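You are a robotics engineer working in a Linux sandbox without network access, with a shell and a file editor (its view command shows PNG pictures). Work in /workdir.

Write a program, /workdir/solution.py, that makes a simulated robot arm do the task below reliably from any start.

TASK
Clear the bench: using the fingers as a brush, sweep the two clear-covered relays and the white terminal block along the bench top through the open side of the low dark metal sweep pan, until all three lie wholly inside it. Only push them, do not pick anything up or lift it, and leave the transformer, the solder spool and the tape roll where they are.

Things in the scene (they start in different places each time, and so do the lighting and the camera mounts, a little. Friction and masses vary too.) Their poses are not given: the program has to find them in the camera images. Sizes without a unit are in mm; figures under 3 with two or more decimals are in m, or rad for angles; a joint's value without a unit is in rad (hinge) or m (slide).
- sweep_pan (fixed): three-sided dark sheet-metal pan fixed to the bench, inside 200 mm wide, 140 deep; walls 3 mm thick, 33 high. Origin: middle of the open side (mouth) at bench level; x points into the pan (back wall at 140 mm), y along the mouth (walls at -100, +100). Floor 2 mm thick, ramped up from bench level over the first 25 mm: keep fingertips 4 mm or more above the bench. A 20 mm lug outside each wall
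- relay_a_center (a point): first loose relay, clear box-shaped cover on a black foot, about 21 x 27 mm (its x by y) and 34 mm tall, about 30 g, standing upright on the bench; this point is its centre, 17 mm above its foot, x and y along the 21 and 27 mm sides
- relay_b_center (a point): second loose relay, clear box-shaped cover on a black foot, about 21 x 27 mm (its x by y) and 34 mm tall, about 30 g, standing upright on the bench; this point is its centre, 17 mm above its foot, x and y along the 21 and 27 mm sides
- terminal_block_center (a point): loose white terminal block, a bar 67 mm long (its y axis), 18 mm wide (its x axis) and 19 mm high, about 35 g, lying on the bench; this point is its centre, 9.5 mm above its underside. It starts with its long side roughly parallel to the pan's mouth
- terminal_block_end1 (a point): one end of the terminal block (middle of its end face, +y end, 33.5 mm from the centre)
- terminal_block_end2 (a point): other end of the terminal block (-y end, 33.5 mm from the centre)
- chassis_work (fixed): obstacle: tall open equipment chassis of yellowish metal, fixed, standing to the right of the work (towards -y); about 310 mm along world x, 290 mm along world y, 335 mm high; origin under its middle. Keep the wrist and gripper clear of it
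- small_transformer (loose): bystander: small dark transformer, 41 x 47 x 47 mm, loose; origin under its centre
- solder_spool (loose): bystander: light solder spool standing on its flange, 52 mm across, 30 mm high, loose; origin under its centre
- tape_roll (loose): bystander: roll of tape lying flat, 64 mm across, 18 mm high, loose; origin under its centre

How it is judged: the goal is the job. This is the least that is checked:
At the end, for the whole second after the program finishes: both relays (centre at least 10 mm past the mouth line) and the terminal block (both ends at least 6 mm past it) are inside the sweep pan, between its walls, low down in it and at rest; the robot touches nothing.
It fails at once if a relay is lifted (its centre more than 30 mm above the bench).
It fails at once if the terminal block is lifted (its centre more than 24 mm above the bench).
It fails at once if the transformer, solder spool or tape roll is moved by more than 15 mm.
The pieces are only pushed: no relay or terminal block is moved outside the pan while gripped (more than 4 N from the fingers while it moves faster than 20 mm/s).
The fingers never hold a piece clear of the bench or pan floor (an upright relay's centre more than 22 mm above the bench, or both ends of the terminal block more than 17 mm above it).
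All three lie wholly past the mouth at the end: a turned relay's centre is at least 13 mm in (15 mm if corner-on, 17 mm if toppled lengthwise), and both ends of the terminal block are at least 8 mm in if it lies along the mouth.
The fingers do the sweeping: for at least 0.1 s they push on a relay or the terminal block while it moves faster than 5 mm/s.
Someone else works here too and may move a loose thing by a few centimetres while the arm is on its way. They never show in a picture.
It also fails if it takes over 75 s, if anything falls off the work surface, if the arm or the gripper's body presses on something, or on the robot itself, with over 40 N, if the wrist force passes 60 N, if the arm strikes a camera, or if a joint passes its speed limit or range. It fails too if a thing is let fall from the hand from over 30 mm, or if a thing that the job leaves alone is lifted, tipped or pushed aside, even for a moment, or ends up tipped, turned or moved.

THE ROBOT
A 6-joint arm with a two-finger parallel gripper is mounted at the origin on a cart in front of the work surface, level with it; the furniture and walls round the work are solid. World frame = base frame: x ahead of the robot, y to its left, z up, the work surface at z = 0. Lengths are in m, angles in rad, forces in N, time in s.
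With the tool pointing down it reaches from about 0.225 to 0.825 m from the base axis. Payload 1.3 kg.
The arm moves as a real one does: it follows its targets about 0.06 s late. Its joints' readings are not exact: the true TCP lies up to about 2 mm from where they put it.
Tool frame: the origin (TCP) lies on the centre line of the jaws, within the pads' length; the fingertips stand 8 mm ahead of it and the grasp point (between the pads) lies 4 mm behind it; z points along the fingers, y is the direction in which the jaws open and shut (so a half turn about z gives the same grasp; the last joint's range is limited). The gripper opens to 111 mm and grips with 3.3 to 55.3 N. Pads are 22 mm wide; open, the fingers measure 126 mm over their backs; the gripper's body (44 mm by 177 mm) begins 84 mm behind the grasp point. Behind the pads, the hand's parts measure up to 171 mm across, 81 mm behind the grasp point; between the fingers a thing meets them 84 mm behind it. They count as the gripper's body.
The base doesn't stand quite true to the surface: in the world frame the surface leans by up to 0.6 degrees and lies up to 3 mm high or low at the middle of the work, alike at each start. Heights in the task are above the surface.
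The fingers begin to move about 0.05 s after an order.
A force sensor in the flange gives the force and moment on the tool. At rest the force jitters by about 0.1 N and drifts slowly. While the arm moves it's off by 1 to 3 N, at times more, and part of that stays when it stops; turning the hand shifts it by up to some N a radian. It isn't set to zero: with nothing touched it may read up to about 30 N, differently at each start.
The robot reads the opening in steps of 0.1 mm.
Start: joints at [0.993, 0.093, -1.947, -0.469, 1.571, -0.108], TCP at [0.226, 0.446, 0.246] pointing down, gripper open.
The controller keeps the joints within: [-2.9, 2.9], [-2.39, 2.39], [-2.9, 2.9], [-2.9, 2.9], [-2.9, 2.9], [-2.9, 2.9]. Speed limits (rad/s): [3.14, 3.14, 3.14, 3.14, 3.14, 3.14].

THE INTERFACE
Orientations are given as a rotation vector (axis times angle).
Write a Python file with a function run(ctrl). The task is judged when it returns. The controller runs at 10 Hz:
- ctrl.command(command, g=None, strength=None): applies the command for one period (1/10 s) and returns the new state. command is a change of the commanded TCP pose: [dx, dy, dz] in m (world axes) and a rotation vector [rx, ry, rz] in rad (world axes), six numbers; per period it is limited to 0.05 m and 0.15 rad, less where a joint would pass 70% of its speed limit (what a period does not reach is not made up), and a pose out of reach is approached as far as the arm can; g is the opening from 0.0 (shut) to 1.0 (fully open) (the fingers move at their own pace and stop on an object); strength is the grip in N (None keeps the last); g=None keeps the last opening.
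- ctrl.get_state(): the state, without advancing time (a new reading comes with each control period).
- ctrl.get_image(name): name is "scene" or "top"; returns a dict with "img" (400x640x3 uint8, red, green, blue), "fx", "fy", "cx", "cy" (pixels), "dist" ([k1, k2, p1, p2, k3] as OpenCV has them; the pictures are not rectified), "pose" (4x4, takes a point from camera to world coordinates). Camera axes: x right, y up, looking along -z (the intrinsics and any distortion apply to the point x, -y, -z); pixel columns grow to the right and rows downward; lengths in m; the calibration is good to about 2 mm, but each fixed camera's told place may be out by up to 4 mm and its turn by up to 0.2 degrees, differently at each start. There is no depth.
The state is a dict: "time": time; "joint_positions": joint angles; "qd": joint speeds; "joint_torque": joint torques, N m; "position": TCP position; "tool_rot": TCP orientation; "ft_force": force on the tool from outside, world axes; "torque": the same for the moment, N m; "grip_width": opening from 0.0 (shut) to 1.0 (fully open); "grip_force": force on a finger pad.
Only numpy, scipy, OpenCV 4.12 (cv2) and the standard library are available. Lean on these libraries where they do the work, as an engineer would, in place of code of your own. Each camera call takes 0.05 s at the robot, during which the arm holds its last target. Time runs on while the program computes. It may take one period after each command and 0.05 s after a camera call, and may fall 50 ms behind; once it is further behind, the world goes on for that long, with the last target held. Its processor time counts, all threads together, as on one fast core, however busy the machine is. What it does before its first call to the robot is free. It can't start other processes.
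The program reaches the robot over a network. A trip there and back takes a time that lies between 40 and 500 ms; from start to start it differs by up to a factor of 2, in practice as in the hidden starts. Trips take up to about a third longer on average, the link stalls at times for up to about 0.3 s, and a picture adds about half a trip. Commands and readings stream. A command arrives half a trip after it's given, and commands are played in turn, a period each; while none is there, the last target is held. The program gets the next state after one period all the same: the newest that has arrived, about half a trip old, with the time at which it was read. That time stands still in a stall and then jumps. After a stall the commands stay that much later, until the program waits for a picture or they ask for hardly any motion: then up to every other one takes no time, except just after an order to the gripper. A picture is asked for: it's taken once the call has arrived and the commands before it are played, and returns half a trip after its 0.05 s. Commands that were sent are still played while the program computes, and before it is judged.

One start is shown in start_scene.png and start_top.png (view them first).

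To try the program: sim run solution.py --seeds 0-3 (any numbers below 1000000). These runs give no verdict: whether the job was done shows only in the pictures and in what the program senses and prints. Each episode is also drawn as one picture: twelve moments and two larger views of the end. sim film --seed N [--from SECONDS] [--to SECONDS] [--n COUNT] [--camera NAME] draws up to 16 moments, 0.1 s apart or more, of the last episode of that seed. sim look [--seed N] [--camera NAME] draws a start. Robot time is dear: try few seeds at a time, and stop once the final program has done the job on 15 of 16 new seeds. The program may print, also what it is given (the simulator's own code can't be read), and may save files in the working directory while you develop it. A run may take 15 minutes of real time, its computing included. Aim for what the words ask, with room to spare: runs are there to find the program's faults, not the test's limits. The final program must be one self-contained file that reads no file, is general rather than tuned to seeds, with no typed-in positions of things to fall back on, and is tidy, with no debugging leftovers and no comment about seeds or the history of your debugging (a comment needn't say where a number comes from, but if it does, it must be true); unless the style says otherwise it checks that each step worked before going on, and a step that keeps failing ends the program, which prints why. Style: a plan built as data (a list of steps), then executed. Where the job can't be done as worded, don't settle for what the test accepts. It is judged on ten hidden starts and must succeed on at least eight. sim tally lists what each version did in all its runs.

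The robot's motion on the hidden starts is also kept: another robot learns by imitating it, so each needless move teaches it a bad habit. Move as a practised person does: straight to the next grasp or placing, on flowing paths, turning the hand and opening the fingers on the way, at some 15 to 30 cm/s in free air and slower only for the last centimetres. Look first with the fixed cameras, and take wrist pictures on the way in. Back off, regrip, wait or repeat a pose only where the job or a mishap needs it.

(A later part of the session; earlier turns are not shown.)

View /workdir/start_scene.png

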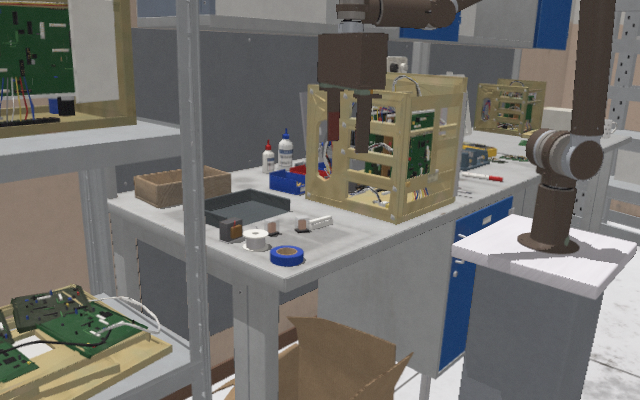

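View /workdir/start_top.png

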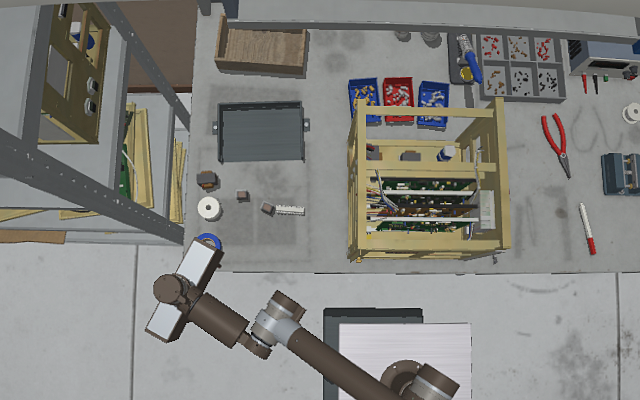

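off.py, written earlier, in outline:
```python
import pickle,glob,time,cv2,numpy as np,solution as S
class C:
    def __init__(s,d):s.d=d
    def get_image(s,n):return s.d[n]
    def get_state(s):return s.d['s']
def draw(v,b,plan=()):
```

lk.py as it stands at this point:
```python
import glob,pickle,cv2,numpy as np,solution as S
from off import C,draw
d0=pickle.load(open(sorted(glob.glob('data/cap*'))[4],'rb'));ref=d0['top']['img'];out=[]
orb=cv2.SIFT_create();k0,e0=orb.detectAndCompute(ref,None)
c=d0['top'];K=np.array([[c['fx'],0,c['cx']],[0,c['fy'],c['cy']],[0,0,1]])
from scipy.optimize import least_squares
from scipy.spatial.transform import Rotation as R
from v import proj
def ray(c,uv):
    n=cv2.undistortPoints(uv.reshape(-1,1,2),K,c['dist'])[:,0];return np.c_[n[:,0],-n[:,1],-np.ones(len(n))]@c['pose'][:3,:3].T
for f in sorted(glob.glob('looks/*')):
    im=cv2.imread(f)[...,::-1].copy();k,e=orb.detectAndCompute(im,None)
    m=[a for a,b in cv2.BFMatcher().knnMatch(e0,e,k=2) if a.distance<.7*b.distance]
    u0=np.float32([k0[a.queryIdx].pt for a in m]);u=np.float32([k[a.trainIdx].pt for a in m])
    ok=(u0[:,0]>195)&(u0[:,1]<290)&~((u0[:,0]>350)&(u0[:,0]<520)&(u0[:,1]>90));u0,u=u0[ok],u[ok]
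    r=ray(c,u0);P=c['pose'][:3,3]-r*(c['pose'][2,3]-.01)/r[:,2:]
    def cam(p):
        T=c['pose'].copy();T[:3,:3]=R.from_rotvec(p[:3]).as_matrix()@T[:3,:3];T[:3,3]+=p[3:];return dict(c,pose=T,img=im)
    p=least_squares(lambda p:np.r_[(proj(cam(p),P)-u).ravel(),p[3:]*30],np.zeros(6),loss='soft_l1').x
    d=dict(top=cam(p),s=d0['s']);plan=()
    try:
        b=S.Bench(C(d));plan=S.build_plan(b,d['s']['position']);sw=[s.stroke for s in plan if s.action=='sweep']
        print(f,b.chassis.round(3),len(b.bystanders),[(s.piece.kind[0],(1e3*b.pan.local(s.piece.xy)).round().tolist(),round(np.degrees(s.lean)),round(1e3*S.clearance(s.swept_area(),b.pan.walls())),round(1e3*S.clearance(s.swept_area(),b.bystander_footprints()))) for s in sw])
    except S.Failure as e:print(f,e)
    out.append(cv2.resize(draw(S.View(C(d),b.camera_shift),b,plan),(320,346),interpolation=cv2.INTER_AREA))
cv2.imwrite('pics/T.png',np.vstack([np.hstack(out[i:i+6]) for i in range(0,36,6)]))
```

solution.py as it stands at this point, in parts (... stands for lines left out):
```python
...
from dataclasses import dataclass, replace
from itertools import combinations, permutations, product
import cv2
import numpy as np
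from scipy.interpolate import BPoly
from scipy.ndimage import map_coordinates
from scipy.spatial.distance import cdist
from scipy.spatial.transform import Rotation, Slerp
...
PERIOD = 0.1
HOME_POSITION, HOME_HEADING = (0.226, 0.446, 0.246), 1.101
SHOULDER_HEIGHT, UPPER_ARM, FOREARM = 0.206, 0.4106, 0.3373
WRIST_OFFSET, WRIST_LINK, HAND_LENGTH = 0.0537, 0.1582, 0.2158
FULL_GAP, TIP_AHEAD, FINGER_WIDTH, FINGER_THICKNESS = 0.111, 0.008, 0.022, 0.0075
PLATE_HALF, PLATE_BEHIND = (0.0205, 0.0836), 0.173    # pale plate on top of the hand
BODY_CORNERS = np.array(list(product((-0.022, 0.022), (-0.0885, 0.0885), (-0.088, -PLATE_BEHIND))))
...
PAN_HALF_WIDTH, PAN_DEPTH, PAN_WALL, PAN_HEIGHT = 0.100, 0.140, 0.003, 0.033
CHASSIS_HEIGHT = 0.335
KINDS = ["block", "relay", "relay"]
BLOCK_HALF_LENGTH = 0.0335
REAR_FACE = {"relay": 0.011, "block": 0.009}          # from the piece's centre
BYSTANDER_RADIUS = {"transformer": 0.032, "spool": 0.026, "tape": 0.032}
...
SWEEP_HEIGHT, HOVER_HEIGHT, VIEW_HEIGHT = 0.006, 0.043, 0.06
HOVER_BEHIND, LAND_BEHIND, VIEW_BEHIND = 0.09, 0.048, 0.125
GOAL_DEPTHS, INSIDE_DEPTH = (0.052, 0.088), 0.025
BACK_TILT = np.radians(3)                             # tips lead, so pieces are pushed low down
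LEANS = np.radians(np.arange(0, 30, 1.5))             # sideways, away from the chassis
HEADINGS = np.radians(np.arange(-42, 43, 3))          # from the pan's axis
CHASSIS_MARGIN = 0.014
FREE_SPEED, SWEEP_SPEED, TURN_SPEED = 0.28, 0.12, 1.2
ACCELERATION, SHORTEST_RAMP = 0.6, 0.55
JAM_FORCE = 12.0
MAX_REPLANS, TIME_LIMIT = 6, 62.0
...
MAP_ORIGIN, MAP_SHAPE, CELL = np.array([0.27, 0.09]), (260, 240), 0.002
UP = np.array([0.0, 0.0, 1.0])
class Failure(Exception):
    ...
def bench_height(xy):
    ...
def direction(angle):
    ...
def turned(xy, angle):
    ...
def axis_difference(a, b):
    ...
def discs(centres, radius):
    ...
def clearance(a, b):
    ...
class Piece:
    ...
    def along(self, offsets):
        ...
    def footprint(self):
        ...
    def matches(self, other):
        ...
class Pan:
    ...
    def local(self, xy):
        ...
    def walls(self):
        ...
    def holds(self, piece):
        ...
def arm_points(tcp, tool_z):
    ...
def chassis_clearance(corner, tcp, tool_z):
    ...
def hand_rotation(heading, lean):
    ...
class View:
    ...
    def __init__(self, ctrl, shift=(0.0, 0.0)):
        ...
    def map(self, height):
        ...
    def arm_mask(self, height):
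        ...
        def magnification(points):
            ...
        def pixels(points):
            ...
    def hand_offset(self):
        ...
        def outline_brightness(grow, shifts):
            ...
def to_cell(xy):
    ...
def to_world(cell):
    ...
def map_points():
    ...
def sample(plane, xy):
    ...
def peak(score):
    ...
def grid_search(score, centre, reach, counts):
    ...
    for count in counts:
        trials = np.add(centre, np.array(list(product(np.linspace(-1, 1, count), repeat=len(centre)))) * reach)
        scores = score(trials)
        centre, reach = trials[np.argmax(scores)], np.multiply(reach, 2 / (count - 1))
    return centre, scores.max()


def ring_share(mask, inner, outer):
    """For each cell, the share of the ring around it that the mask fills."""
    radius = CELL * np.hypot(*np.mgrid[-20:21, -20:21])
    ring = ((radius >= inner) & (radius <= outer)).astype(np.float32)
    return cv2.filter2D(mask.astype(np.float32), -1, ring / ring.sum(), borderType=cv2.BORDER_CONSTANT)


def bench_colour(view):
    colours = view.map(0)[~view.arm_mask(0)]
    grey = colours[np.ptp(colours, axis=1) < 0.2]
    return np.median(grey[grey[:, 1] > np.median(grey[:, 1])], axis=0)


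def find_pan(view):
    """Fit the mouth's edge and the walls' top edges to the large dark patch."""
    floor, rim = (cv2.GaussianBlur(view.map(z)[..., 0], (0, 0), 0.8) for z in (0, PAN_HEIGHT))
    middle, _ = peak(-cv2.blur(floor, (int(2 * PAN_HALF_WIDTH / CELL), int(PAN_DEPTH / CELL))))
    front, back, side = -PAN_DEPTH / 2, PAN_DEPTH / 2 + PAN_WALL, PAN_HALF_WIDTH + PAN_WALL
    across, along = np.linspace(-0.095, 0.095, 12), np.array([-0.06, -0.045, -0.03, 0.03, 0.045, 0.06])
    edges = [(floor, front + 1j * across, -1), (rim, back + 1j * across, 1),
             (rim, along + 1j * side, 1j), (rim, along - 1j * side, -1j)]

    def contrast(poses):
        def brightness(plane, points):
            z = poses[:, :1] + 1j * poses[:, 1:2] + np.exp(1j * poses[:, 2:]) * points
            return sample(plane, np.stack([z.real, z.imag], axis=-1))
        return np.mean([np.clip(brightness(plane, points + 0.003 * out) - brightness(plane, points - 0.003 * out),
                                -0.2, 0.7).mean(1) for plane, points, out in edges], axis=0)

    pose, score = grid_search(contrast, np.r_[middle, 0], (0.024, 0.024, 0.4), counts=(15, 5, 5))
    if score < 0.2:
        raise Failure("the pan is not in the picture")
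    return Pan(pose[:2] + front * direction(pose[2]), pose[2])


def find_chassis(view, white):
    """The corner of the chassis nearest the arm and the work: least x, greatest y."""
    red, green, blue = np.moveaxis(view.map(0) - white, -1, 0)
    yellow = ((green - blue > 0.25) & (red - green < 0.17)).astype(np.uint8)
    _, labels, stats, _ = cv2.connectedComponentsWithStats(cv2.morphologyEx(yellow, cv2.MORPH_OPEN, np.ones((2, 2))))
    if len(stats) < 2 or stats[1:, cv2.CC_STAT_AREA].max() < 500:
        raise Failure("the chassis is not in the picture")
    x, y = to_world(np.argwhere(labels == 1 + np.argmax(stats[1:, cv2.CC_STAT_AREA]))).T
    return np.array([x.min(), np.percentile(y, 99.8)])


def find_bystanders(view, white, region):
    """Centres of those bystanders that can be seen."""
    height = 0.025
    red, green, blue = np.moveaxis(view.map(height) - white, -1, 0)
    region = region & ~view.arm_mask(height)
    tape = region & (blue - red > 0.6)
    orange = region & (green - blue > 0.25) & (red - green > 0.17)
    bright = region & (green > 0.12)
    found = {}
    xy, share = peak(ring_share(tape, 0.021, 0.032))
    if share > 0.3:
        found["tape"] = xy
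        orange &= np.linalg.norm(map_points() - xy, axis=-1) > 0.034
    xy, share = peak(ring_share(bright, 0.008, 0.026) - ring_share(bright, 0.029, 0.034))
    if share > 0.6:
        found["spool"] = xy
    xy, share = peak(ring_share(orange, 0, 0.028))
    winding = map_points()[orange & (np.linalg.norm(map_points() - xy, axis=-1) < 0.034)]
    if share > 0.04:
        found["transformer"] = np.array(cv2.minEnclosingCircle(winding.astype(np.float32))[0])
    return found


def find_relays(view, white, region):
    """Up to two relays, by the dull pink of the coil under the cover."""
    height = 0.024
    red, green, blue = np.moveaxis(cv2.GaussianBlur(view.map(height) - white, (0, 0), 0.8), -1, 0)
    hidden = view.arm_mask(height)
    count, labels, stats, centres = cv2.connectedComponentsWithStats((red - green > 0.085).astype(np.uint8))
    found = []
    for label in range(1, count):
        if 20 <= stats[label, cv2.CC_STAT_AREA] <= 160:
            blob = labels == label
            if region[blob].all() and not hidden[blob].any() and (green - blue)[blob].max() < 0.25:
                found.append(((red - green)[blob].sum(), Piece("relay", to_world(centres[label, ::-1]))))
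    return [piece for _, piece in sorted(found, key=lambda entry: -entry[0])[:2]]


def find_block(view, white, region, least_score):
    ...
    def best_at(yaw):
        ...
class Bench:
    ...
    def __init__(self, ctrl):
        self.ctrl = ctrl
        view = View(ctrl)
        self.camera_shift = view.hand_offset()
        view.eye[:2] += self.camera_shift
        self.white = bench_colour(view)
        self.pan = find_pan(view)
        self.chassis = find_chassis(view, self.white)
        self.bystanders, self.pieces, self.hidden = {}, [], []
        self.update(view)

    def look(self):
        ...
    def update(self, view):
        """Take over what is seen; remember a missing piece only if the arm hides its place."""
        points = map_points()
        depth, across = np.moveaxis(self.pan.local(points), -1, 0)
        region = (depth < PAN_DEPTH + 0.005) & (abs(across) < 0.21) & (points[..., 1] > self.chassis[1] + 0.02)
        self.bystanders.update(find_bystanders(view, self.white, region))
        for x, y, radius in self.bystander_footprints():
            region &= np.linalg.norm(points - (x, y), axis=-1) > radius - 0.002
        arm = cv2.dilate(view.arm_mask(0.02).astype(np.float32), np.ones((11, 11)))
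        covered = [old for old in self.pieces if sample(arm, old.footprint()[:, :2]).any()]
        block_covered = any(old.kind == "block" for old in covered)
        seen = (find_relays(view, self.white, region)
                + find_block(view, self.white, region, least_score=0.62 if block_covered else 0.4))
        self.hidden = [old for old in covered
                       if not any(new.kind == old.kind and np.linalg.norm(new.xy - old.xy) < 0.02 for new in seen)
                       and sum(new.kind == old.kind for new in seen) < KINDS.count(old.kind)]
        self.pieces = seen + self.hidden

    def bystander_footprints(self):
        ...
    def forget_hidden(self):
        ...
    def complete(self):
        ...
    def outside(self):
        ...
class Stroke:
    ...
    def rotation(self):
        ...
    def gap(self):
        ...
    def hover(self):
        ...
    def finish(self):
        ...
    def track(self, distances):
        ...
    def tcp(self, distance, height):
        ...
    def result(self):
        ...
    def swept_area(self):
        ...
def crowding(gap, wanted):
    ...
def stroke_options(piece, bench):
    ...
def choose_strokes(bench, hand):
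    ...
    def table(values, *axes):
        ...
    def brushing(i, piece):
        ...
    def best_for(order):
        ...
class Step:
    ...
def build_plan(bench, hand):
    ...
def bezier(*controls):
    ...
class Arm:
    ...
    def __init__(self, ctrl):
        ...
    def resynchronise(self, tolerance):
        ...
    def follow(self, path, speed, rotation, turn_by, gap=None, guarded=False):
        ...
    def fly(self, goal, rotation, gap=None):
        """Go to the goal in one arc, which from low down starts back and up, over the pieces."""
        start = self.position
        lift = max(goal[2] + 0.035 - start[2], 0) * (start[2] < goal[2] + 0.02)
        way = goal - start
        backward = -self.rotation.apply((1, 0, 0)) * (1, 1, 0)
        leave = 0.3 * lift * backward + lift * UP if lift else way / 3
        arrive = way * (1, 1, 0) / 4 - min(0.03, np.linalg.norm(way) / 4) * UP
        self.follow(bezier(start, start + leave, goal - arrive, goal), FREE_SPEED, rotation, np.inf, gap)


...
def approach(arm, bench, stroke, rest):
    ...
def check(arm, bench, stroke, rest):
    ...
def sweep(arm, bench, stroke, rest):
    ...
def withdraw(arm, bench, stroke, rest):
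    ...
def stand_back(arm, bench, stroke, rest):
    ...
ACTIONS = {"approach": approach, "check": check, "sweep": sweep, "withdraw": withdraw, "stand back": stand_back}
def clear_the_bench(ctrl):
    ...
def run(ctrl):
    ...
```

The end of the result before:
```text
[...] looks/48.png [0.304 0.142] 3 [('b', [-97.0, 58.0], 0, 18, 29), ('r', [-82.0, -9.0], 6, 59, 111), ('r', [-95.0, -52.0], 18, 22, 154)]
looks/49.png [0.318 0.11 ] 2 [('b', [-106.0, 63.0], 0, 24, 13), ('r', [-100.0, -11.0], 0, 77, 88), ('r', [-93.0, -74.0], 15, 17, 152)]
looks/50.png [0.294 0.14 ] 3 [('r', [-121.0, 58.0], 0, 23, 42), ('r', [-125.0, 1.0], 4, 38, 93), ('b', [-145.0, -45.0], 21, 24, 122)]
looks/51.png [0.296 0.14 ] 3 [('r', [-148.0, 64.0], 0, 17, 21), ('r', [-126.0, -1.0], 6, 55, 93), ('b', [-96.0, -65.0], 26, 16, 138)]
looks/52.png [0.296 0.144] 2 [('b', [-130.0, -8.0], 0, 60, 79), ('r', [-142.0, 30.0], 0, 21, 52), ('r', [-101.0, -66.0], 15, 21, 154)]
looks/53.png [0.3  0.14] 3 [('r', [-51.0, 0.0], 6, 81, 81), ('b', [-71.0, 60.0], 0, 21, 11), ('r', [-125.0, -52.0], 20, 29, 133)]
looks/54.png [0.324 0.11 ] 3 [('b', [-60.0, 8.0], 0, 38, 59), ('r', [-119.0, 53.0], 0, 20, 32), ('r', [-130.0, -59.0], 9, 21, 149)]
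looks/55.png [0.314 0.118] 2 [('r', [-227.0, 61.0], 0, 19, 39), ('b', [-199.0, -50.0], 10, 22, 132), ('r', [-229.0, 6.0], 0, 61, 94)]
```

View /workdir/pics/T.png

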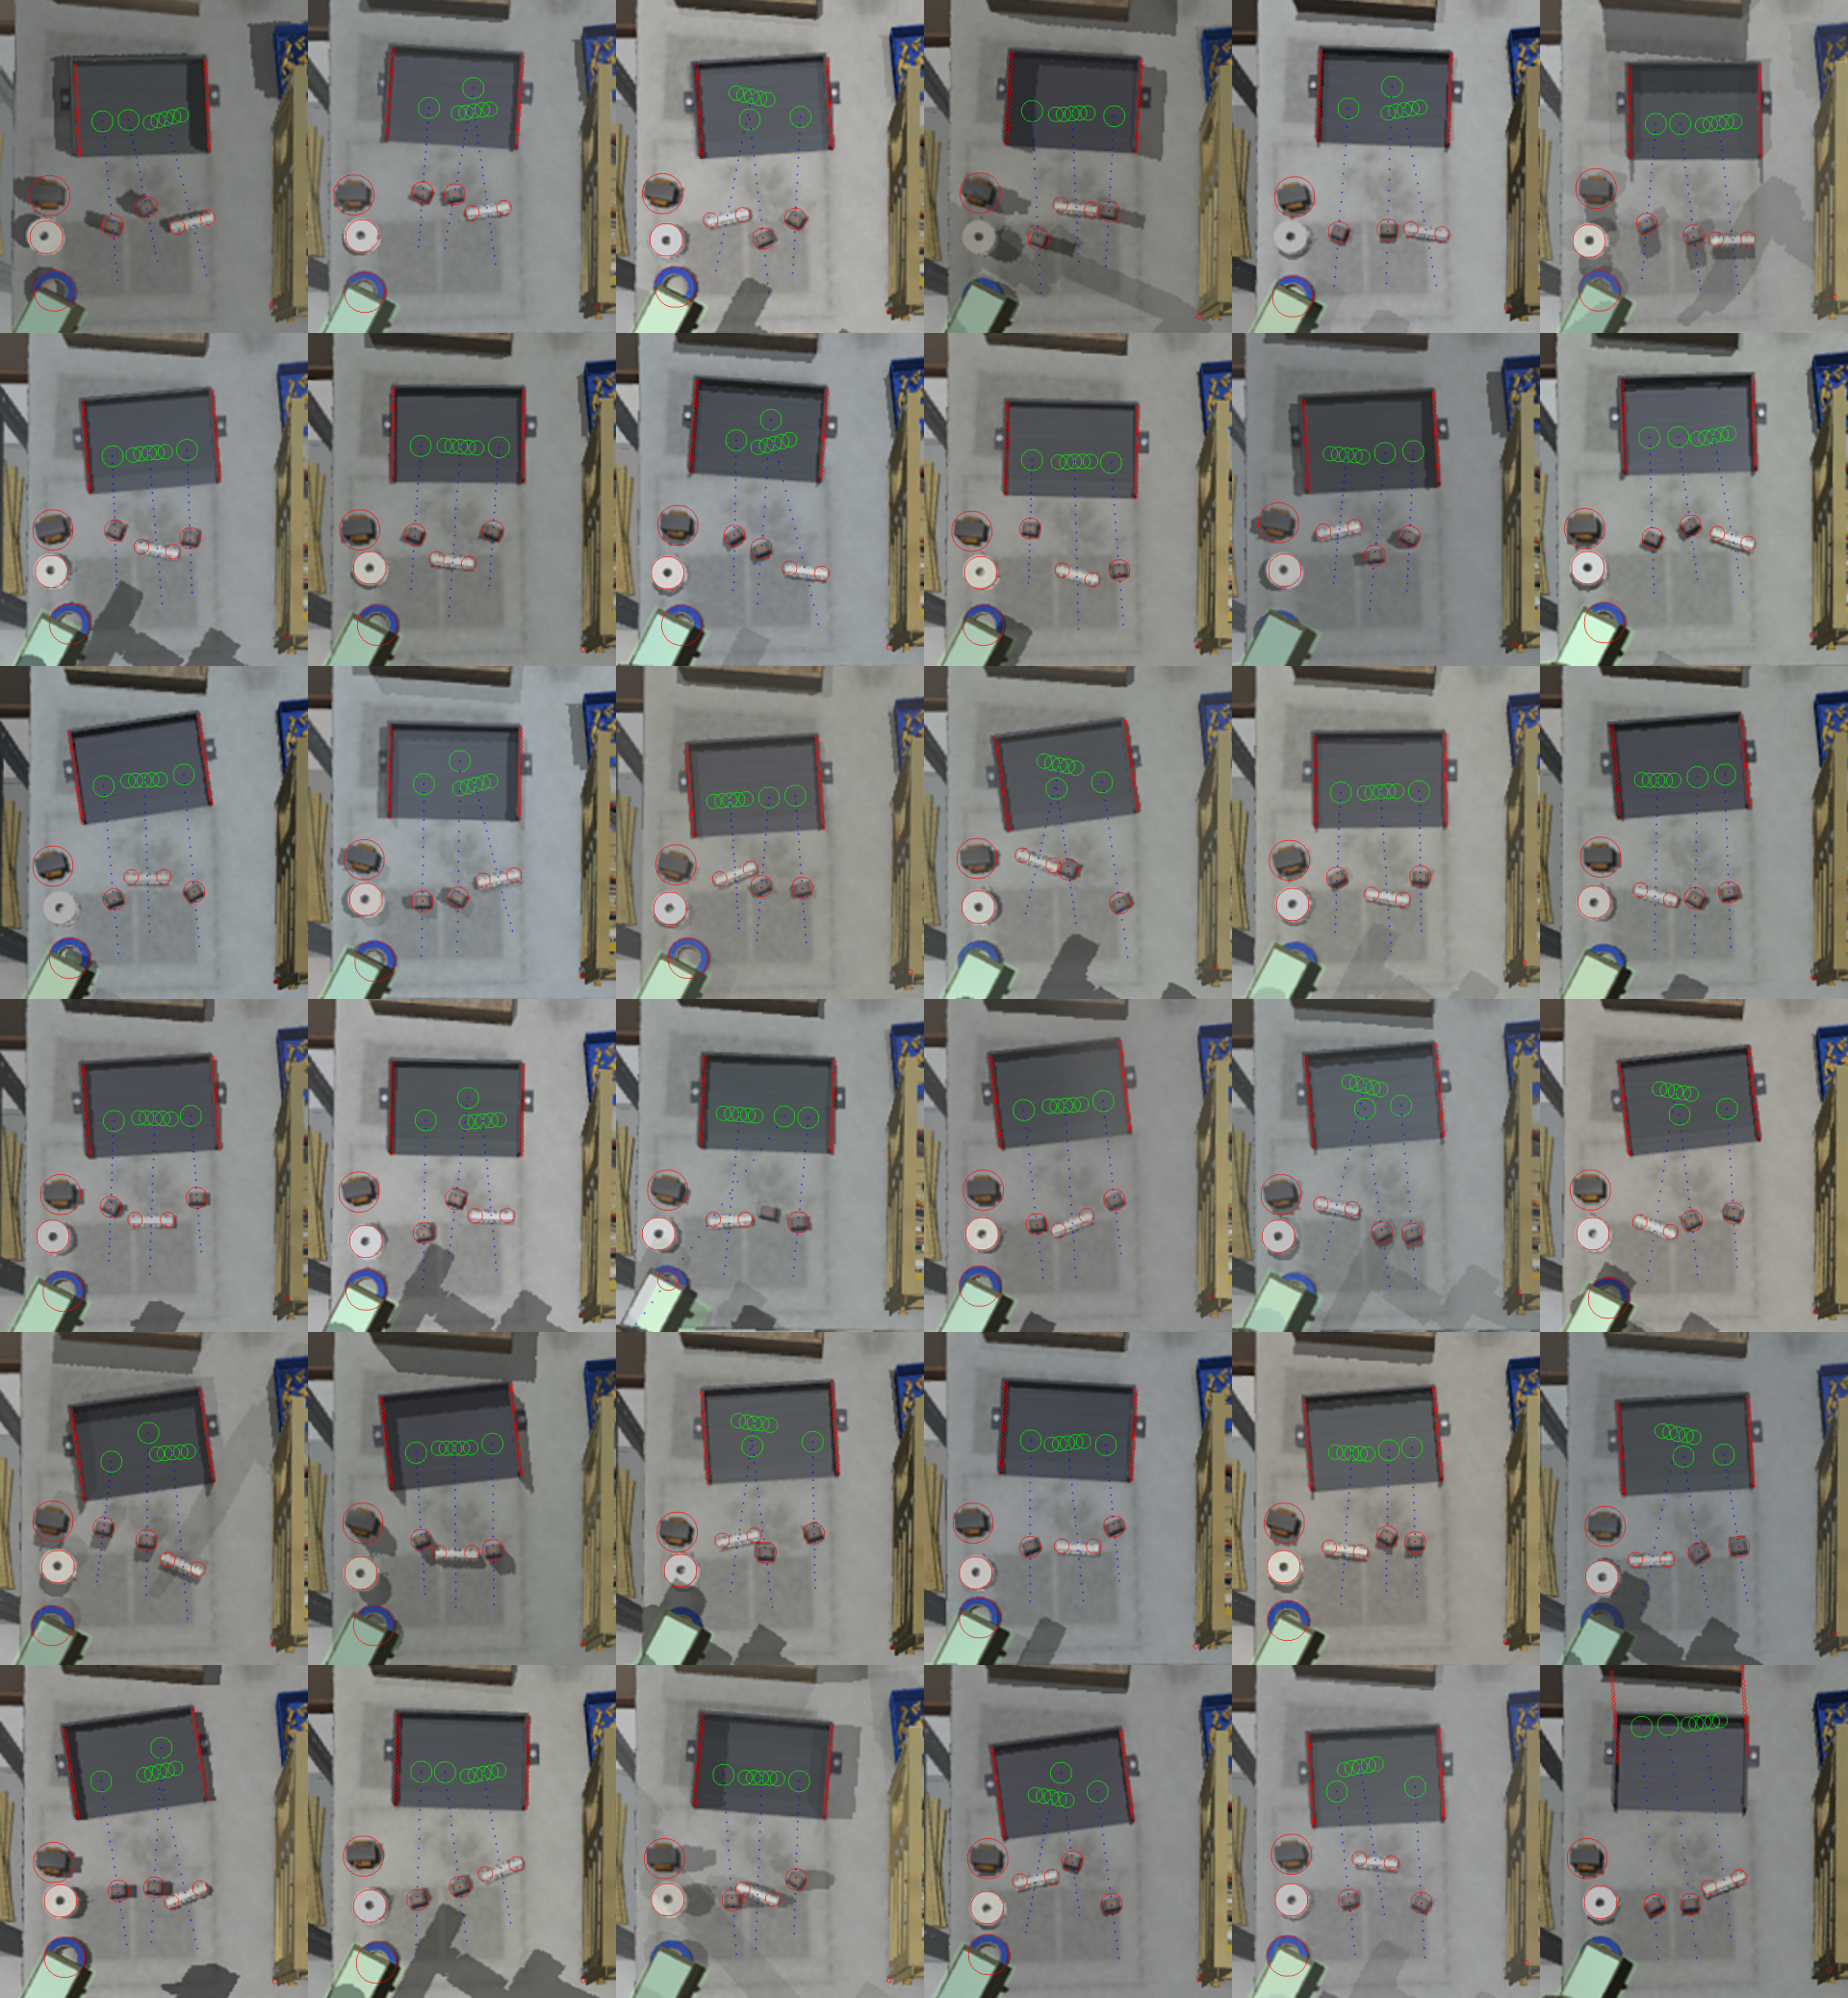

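```bash
cd /workdir; python3 - <<'E'
s=open('solution.py').read()
def rep(a,b):
    global s
    assert a in s,a
    s=s.replace(a,b)
rep("""    middle, _ = peak(-cv2.blur(floor, (int(2 * PAN_HALF_WIDTH / CELL), int(PAN_DEPTH / CELL))))
""","""    darkness = np.clip(white[0] - floor, 0, 0.6)
    middle, _ = peak(cv2.blur(darkness, (int(2 * PAN_HALF_WIDTH / CELL), int(PAN_DEPTH / CELL)),
                              borderType=cv2.BORDER_CONSTANT))
""")
rep("def find_pan(view):","def find_pan(view, white):");rep("find_pan(view)\n","find_pan(view, self.white)\n")
rep("""    red, green, blue = np.moveaxis(view.map(0) - white, -1, 0)
    yellow = ((green - blue > 0.25) & (red - green < 0.17)).astype(np.uint8)
""","""    red, green, blue = np.moveaxis(view.map(0) - white, -1, 0)
    yellow = ((green - blue > 0.13) & (red - green < 0.17) & ~view.arm_mask(0)).astype(np.uint8)
""")
rep("    bright = region & (green > 0.12)\n","")
rep("""    xy, share = peak(ring_share(bright, 0.008, 0.026) - ring_share(bright, 0.029, 0.034))
    if share > 0.6:
        found["spool"] = xy
""","""    flange = ring_mean(green, 0.009, 0.023)
    unevenness = np.sqrt(np.maximum(ring_mean(green ** 2, 0.009, 0.023) - flange ** 2, 0))
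    hole, rim = flange - ring_mean(green, 0, 0.004), flange - ring_mean(green, 0.028, 0.032)
    xy, score = peak(region * (np.minimum(hole, 0.5) + np.minimum(rim, 0.1) - 2 * unevenness))
    if score > 0.3:
        found["spool"] = xy
""")
rep('''def ring_share(mask, inner, outer):
    """For each cell, the share of the ring around it that the mask fills."""''','''def ring_mean(plane, inner, outer):
    """For each cell, the mean over a ring around it."""''')
rep("cv2.filter2D(mask.astype","cv2.filter2D(plane.astype")
s=s.replace("ring_share","ring_mean")
rep("""    if share > 0.3:
        found["tape"]""","""    if share > (0.3 if "tape" in known else 0.1):
        found["tape"]""")
rep("def find_bystanders(view, white, region):","def find_bystanders(view, white, region, known):")
rep("find_bystanders(view, self.white, region)","find_bystanders(view, self.white, region, self.bystanders)")
rep("tape = region & (blue - red > 0.6)","tape = region & (blue - red > 0.5)")
rep("""        if 20 <= stats[label, cv2.CC_STAT_AREA] <= 160:
""","""        _, _, width, length, area = stats[label]
        if 20 <= area <= 160 and area > 0.4 * max(width, length) ** 2:
""")
rep("""        self.follow(bezier(start, start + leave, goal - arrive, goal), FREE_SPEED, rotation, np.inf, gap)""",
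"""        leaning_out = rotation.apply(UP)[1] < self.rotation.apply(UP)[1] - 0.05
        turn_by = 0.75 * np.linalg.norm(way) if lift and leaning_out else np.inf
        self.follow(bezier(start, start + leave, goal - arrive, goal), FREE_SPEED, rotation, turn_by, gap)""")
rep('''over the pieces."""''','''over the pieces.

        A lean away from the chassis is taken up early, before the wrist passes its corner.
        """''')
open('solution.py','w').write(s)
t=open('lk.py').read()
t=t.replace("from off import C,draw","""from off import C,draw
import types,sys
src=open('solution.py').read().replace("    cut_off =","    print('blk',round(float(score),2),end=' ')\\n    cut_off =").replace("    if score > 0.3:","    print('spl',round(float(score),2),end=' ')\\n    if score > 0.3:").replace("    if score < 0.2:","    print('pan',round(float(score),2),end=' ')\\n    if score < 0.2:").replace("    return [piece for _, piece in sorted(","    print([round(float(a),1) for a,_ in found],end=' ')\\n    return [piece for _, piece in sorted(")
S=types.ModuleType('S2');sys.modules['S2']=S;exec(src,S.__dict__)""")
open('lk.py','w').write(t)
E
python3 lk.py | cut -c1-190; python3 mc.py | tail -7
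```

View /workdir/pics/T.png

```text
pan 0.36 spl 0.58 [6.5, 6.6] blk 0.96 looks/20.png [0.29  0.146] 3 [('r', [-112.0, 54.0], 0, 27, 46), ('r', [-85.0, -0.0], 4, 81, 101), ('b', [-111.0, -71.0], 29, 18, 132)]
pan 0.42 spl 0.59 [5.2, 5.0] blk 0.95 looks/21.png [0.296 0.144] 3 [('r', [-81.0, 39.0], 0, 42, 47), ('r', [-81.0, -11.0], 6, 53, 90), ('b', [-100.0, -66.0], 20, 16, 135)]
pan 0.57 spl 0.59 [4.6, 5.1] blk 0.69 looks/22.png [0.294 0.146] 3 [('b', [-97.0, 69.0], 0, 17, 28), ('r', [-135.0, 14.0], 6, 58, 94), ('r', [-107.0, -38.0], 16, 35, 142)]
pan 0.55 spl 0.58 [5.5, 5.7] blk 0.94 looks/23.png [0.294 0.14 ] 3 [('r', [-146.0, 43.0], 0, 18, 38), ('b', [-93.0, -13.0], 6, 58, 80), ('r', [-98.0, -64.0], 16, 17, 152)]
pan 0.64 spl 0.59 [6.0, 5.3] blk 0.64 looks/24.png [0.294 0.142] 3 [('r', [-141.0, 66.0], 0, 23, 23), ('r', [-135.0, -11.0], 6, 70, 96), ('b', [-136.0, -71.0], 26, 19, 123)]
pan 0.51 spl 0.58 [3.8, 4.1] blk 0.95 looks/25.png [0.294 0.142] 3 [('r', [-104.0, 77.0], 0, 14, 30), ('r', [-122.0, 4.0], 7, 59, 93), ('b', [-130.0, -57.0], 22, 18, 134)]
pan 0.5 spl 0.58 [6.2, 6.2] blk 0.96 looks/26.png [0.292 0.14 ] 3 [('r', [-64.0, 69.0], 0, 15, 46), ('b', [-99.0, 5.0], 9, 56, 90), ('r', [-86.0, -47.0], 20, 20, 149)]
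pan 0.57 spl 0.58 [5.5, 5.7] blk 0.95 looks/27.png [0.292 0.142] 3 [('r', [-85.0, 67.0], 0, 19, 23), ('b', [-127.0, 8.0], 2, 60, 59), ('r', [-80.0, -55.0], 16, 19, 144)]
pan 0.62 spl 0.58 [6.1, 6.3] blk 0.97 looks/28.png [0.298 0.144] 3 [('r', [-97.0, 26.0], 0, 48, 39), ('r', [-114.0, -18.0], 3, 63, 81), ('b', [-143.0, -89.0], 24, 16, 108)]
pan 0.56 spl 0.58 [6.5, 7.3] blk 0.97 looks/29.png [0.292 0.144] 3 [('r', [-55.0, 61.0], 0, 19, 31), ('b', [-124.0, -14.0], 6, 54, 88), ('r', [-115.0, -79.0], 24, 14, 167)]
pan 0.49 spl 0.58 [5.8, 6.2] blk 0.92 looks/30.png [0.294 0.15 ] 2 [('b', [-62.0, 56.0], 0, 15, 27), ('r', [-106.0, 4.0], 4, 60, 95), ('r', [-80.0, -52.0], 16, 16, 149)]
pan 0.55 spl 0.58 [4.1, 5.0] blk 0.95 looks/31.png [0.298 0.146] 3 [('r', [-105.0, 62.0], 0, 19, 53), ('r', [-86.0, 2.0], 9, 65, 114), ('b', [-109.0, -63.0], 27, 15, 155)]
pan 0.54 spl 0.59 [6.8, 6.9] blk 0.76 looks/32.png [0.288 0.14 ] 3 [('r', [-126.0, 71.0], 0, 16, 29), ('b', [-98.0, 13.0], 4, 59, 79), ('r', [-132.0, -55.0], 24, 17, 154)]
pan 0.42 spl 0.58 [6.6, 6.3] blk 0.88 looks/33.png [0.298 0.144] 3 [('r', [-131.0, 48.0], 0, 32, 28), ('r', [-124.0, -7.0], 4, 74, 83), ('b', [-94.0, -70.0], 27, 15, 128)]
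pan 0.43 spl 0.58 [3.5, 3.6] blk 0.83 looks/34.png [0.306 0.14 ] 3 [('b', [-62.0, 40.0], 0, 21, 23), ('r', [-86.0, 1.0], 0, 61, 69), ('r', [-94.0, -62.0], 18, 19, 137)]
pan 0.41 spl 0.59 [3.9, 4.3] blk 0.82 looks/35.png [0.292 0.142] 3 [('b', [-54.0, 64.0], 0, 15, 25), ('r', [-75.0, 19.0], 6, 62, 89), ('r', [-139.0, -53.0], 24, 19, 166)]
pan 0.52 spl 0.59 [5.7, 5.4] blk 0.93 looks/36.png [0.292 0.142] 3 [('r', [-81.0, 69.0], 0, 16, 24), ('b', [-112.0, -9.0], 7, 59, 80), ('r', [-81.0, -60.0], 20, 20, 155)]
pan 0.6 spl 0.59 [6.7, 6.8] blk 0.88 looks/37.png [0.294 0.144] 3 [('b', [-127.0, 56.0], 0, 19, 17), ('r', [-138.0, -6.0], 6, 56, 95), ('r', [-133.0, -58.0], 21, 14, 148)]
pan 0.49 spl 0.59 [5.6, 5.4] blk 0.89 looks/38.png [0.294 0.142] 3 [('r', [-81.0, 73.0], 0, 17, 30), ('b', [-106.0, 12.0], 3, 57, 73), ('r', [-76.0, -62.0], 26, 19, 162)]
pan 0.6 spl 0.59 [7.5, 7.2] blk 0.95 looks/39.png [0.288 0.144] 3 [('r', [-125.0, 48.0], 0, 33, 42), ('r', [-71.0, -1.0], 4, 64, 90), ('b', [-96.0, -57.0], 21, 20, 129)]
pan 0.51 spl 0.55 [4.4, 4.2] blk 0.88 looks/40.png [0.3   0.148] 3 [('b', [-114.0, 52.0], 0, 16, 31), ('r', [-98.0, -7.0], 6, 66, 109), ('r', [-112.0, -55.0], 18, 18, 150)]
pan 0.47 spl 0.58 [5.1, 2.3] blk 0.93 looks/41.png [0.296 0.144] 3 [('r', [-127.0, 60.0], 0, 21, 28), ('b', [-131.0, 6.0], 4, 58, 66), ('r', [-103.0, -65.0], 24, 16, 152)]
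pan 0.48 spl 0.59 [4.0, 4.0] blk 0.81 looks/42.png [0.302 0.146] 3 [('b', [-97.0, 73.0], 0, 17, 22), ('r', [-143.0, 6.0], 7, 65, 97), ('r', [-149.0, -40.0], 16, 20, 133)]
pan 0.62 spl 0.59 [5.6, 5.4] blk 0.91 looks/43.png [0.29  0.142] 3 [('r', [-116.0, 18.0], 7, 63, 98), ('b', [-120.0, 75.0], 0, 17, 24), ('r', [-111.0, -49.0], 22, 24, 160)]
pan 0.55 spl 0.58 [6.5, 6.7] blk 0.97 looks/44.png [0.294 0.146] 3 [('r', [-48.0, 78.0], 0, 14, 19), ('r', [-77.0, 15.0], 3, 61, 91), ('b', [-121.0, -34.0], 20, 18, 125)]
pan 0.53 spl 0.58 [6.9, 7.8] blk 0.94 looks/45.png [0.294 0.142] 3 [('r', [-85.0, 65.0], 0, 20, 39), ('b', [-111.0, 15.0], 3, 58, 75), ('r', [-113.0, -44.0], 18, 20, 144)]
pan 0.52 spl 0.44 [5.2, 4.9] blk 0.83 looks/46.png [0.29  0.138] 3 [('b', [-90.0, 58.0], 0, 17, 29), ('r', [-115.0, 18.0], 4, 55, 84), ('r', [-89.0, -59.0], 24, 22, 164)]
pan 0.61 spl 0.59 [6.8, 6.2] blk 0.94 looks/47.png [0.296 0.146] 3 [('r', [-113.0, 50.0], 0, 23, 40), ('b', [-109.0, -25.0], 9, 53, 90), ('r', [-74.0, -79.0], 24, 13, 169)]
pan 0.57 spl 0.58 [6.7, 7.0] blk 0.89 looks/48.png [0.296 0.142] 3 [('b', [-97.0, 58.0], 0, 18, 29), ('r', [-82.0, -9.0], 6, 58, 111), ('r', [-95.0, -52.0], 18, 22, 154)]
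pan 0.52 spl 0.58 [3.7, 3.7] blk 0.88 looks/49.png [0.29  0.138] 3 [('b', [-106.0, 64.0], 0, 29, 13), ('r', [-100.0, -12.0], 9, 74, 92), ('r', [-93.0, -74.0], 27, 16, 152)]
pan 0.49 spl 0.58 [5.5, 5.4] blk 0.92 looks/50.png [0.292 0.142] 3 [('r', [-121.0, 58.0], 0, 23, 42), ('r', [-125.0, 2.0], 4, 38, 93), ('b', [-145.0, -45.0], 22, 24, 122)]
pan 0.62 spl 0.59 [5.8, 5.8] blk 0.75 looks/51.png [0.294 0.14 ] 3 [('r', [-148.0, 64.0], 0, 17, 21), ('r', [-126.0, -1.0], 6, 55, 93), ('b', [-96.0, -65.0], 26, 17, 138)]
pan 0.53 spl 0.53 [7.3, 7.0] blk 0.98 looks/52.png [0.296 0.144] 3 [('b', [-130.0, -8.0], 0, 60, 77), ('r', [-142.0, 31.0], 0, 20, 52), ('r', [-101.0, -65.0], 15, 21, 151)]
pan 0.56 spl 0.58 [6.1, 6.6] blk 0.88 looks/53.png [0.29 0.14] 3 [('r', [-51.0, 0.0], 6, 81, 81), ('b', [-71.0, 60.0], 0, 21, 11), ('r', [-125.0, -52.0], 20, 20, 138)]
pan 0.46 spl 0.59 [4.3, 4.9] blk 0.92 looks/54.png [0.302 0.142] 3 [('b', [-62.0, 8.0], 6, 37, 59), ('r', [-119.0, 53.0], 0, 20, 32), ('r', [-130.0, -59.0], 20, 21, 149)]
pan 0.57 spl 0.58 [5.5, 5.2] blk 0.95 looks/55.png [0.296 0.144] 3 [('r', [-152.0, 36.0], 0, 45, 33), ('b', [-114.0, -71.0], 24, 19, 129), ('r', [-149.0, -20.0], 4, 61, 88)]
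infeasible 22 
cpu chassis chassis_standback flight lean bystander wall
[[ 0.0416  0.0063  0.0122  0.0028  9.      0.0014  0.0022]
 [ 0.0477  0.0075  0.0132  0.0068 12.      0.0027  0.0036]
 [ 0.0593  0.0118  0.0154  0.0122 16.5     0.0064  0.0094]
 [ 0.0822  0.0148  0.0224  0.0175 21.      0.01    0.0151]
 [ 0.1157  0.0182  0.0618  0.0236 28.5     0.01    0.0322]]
```

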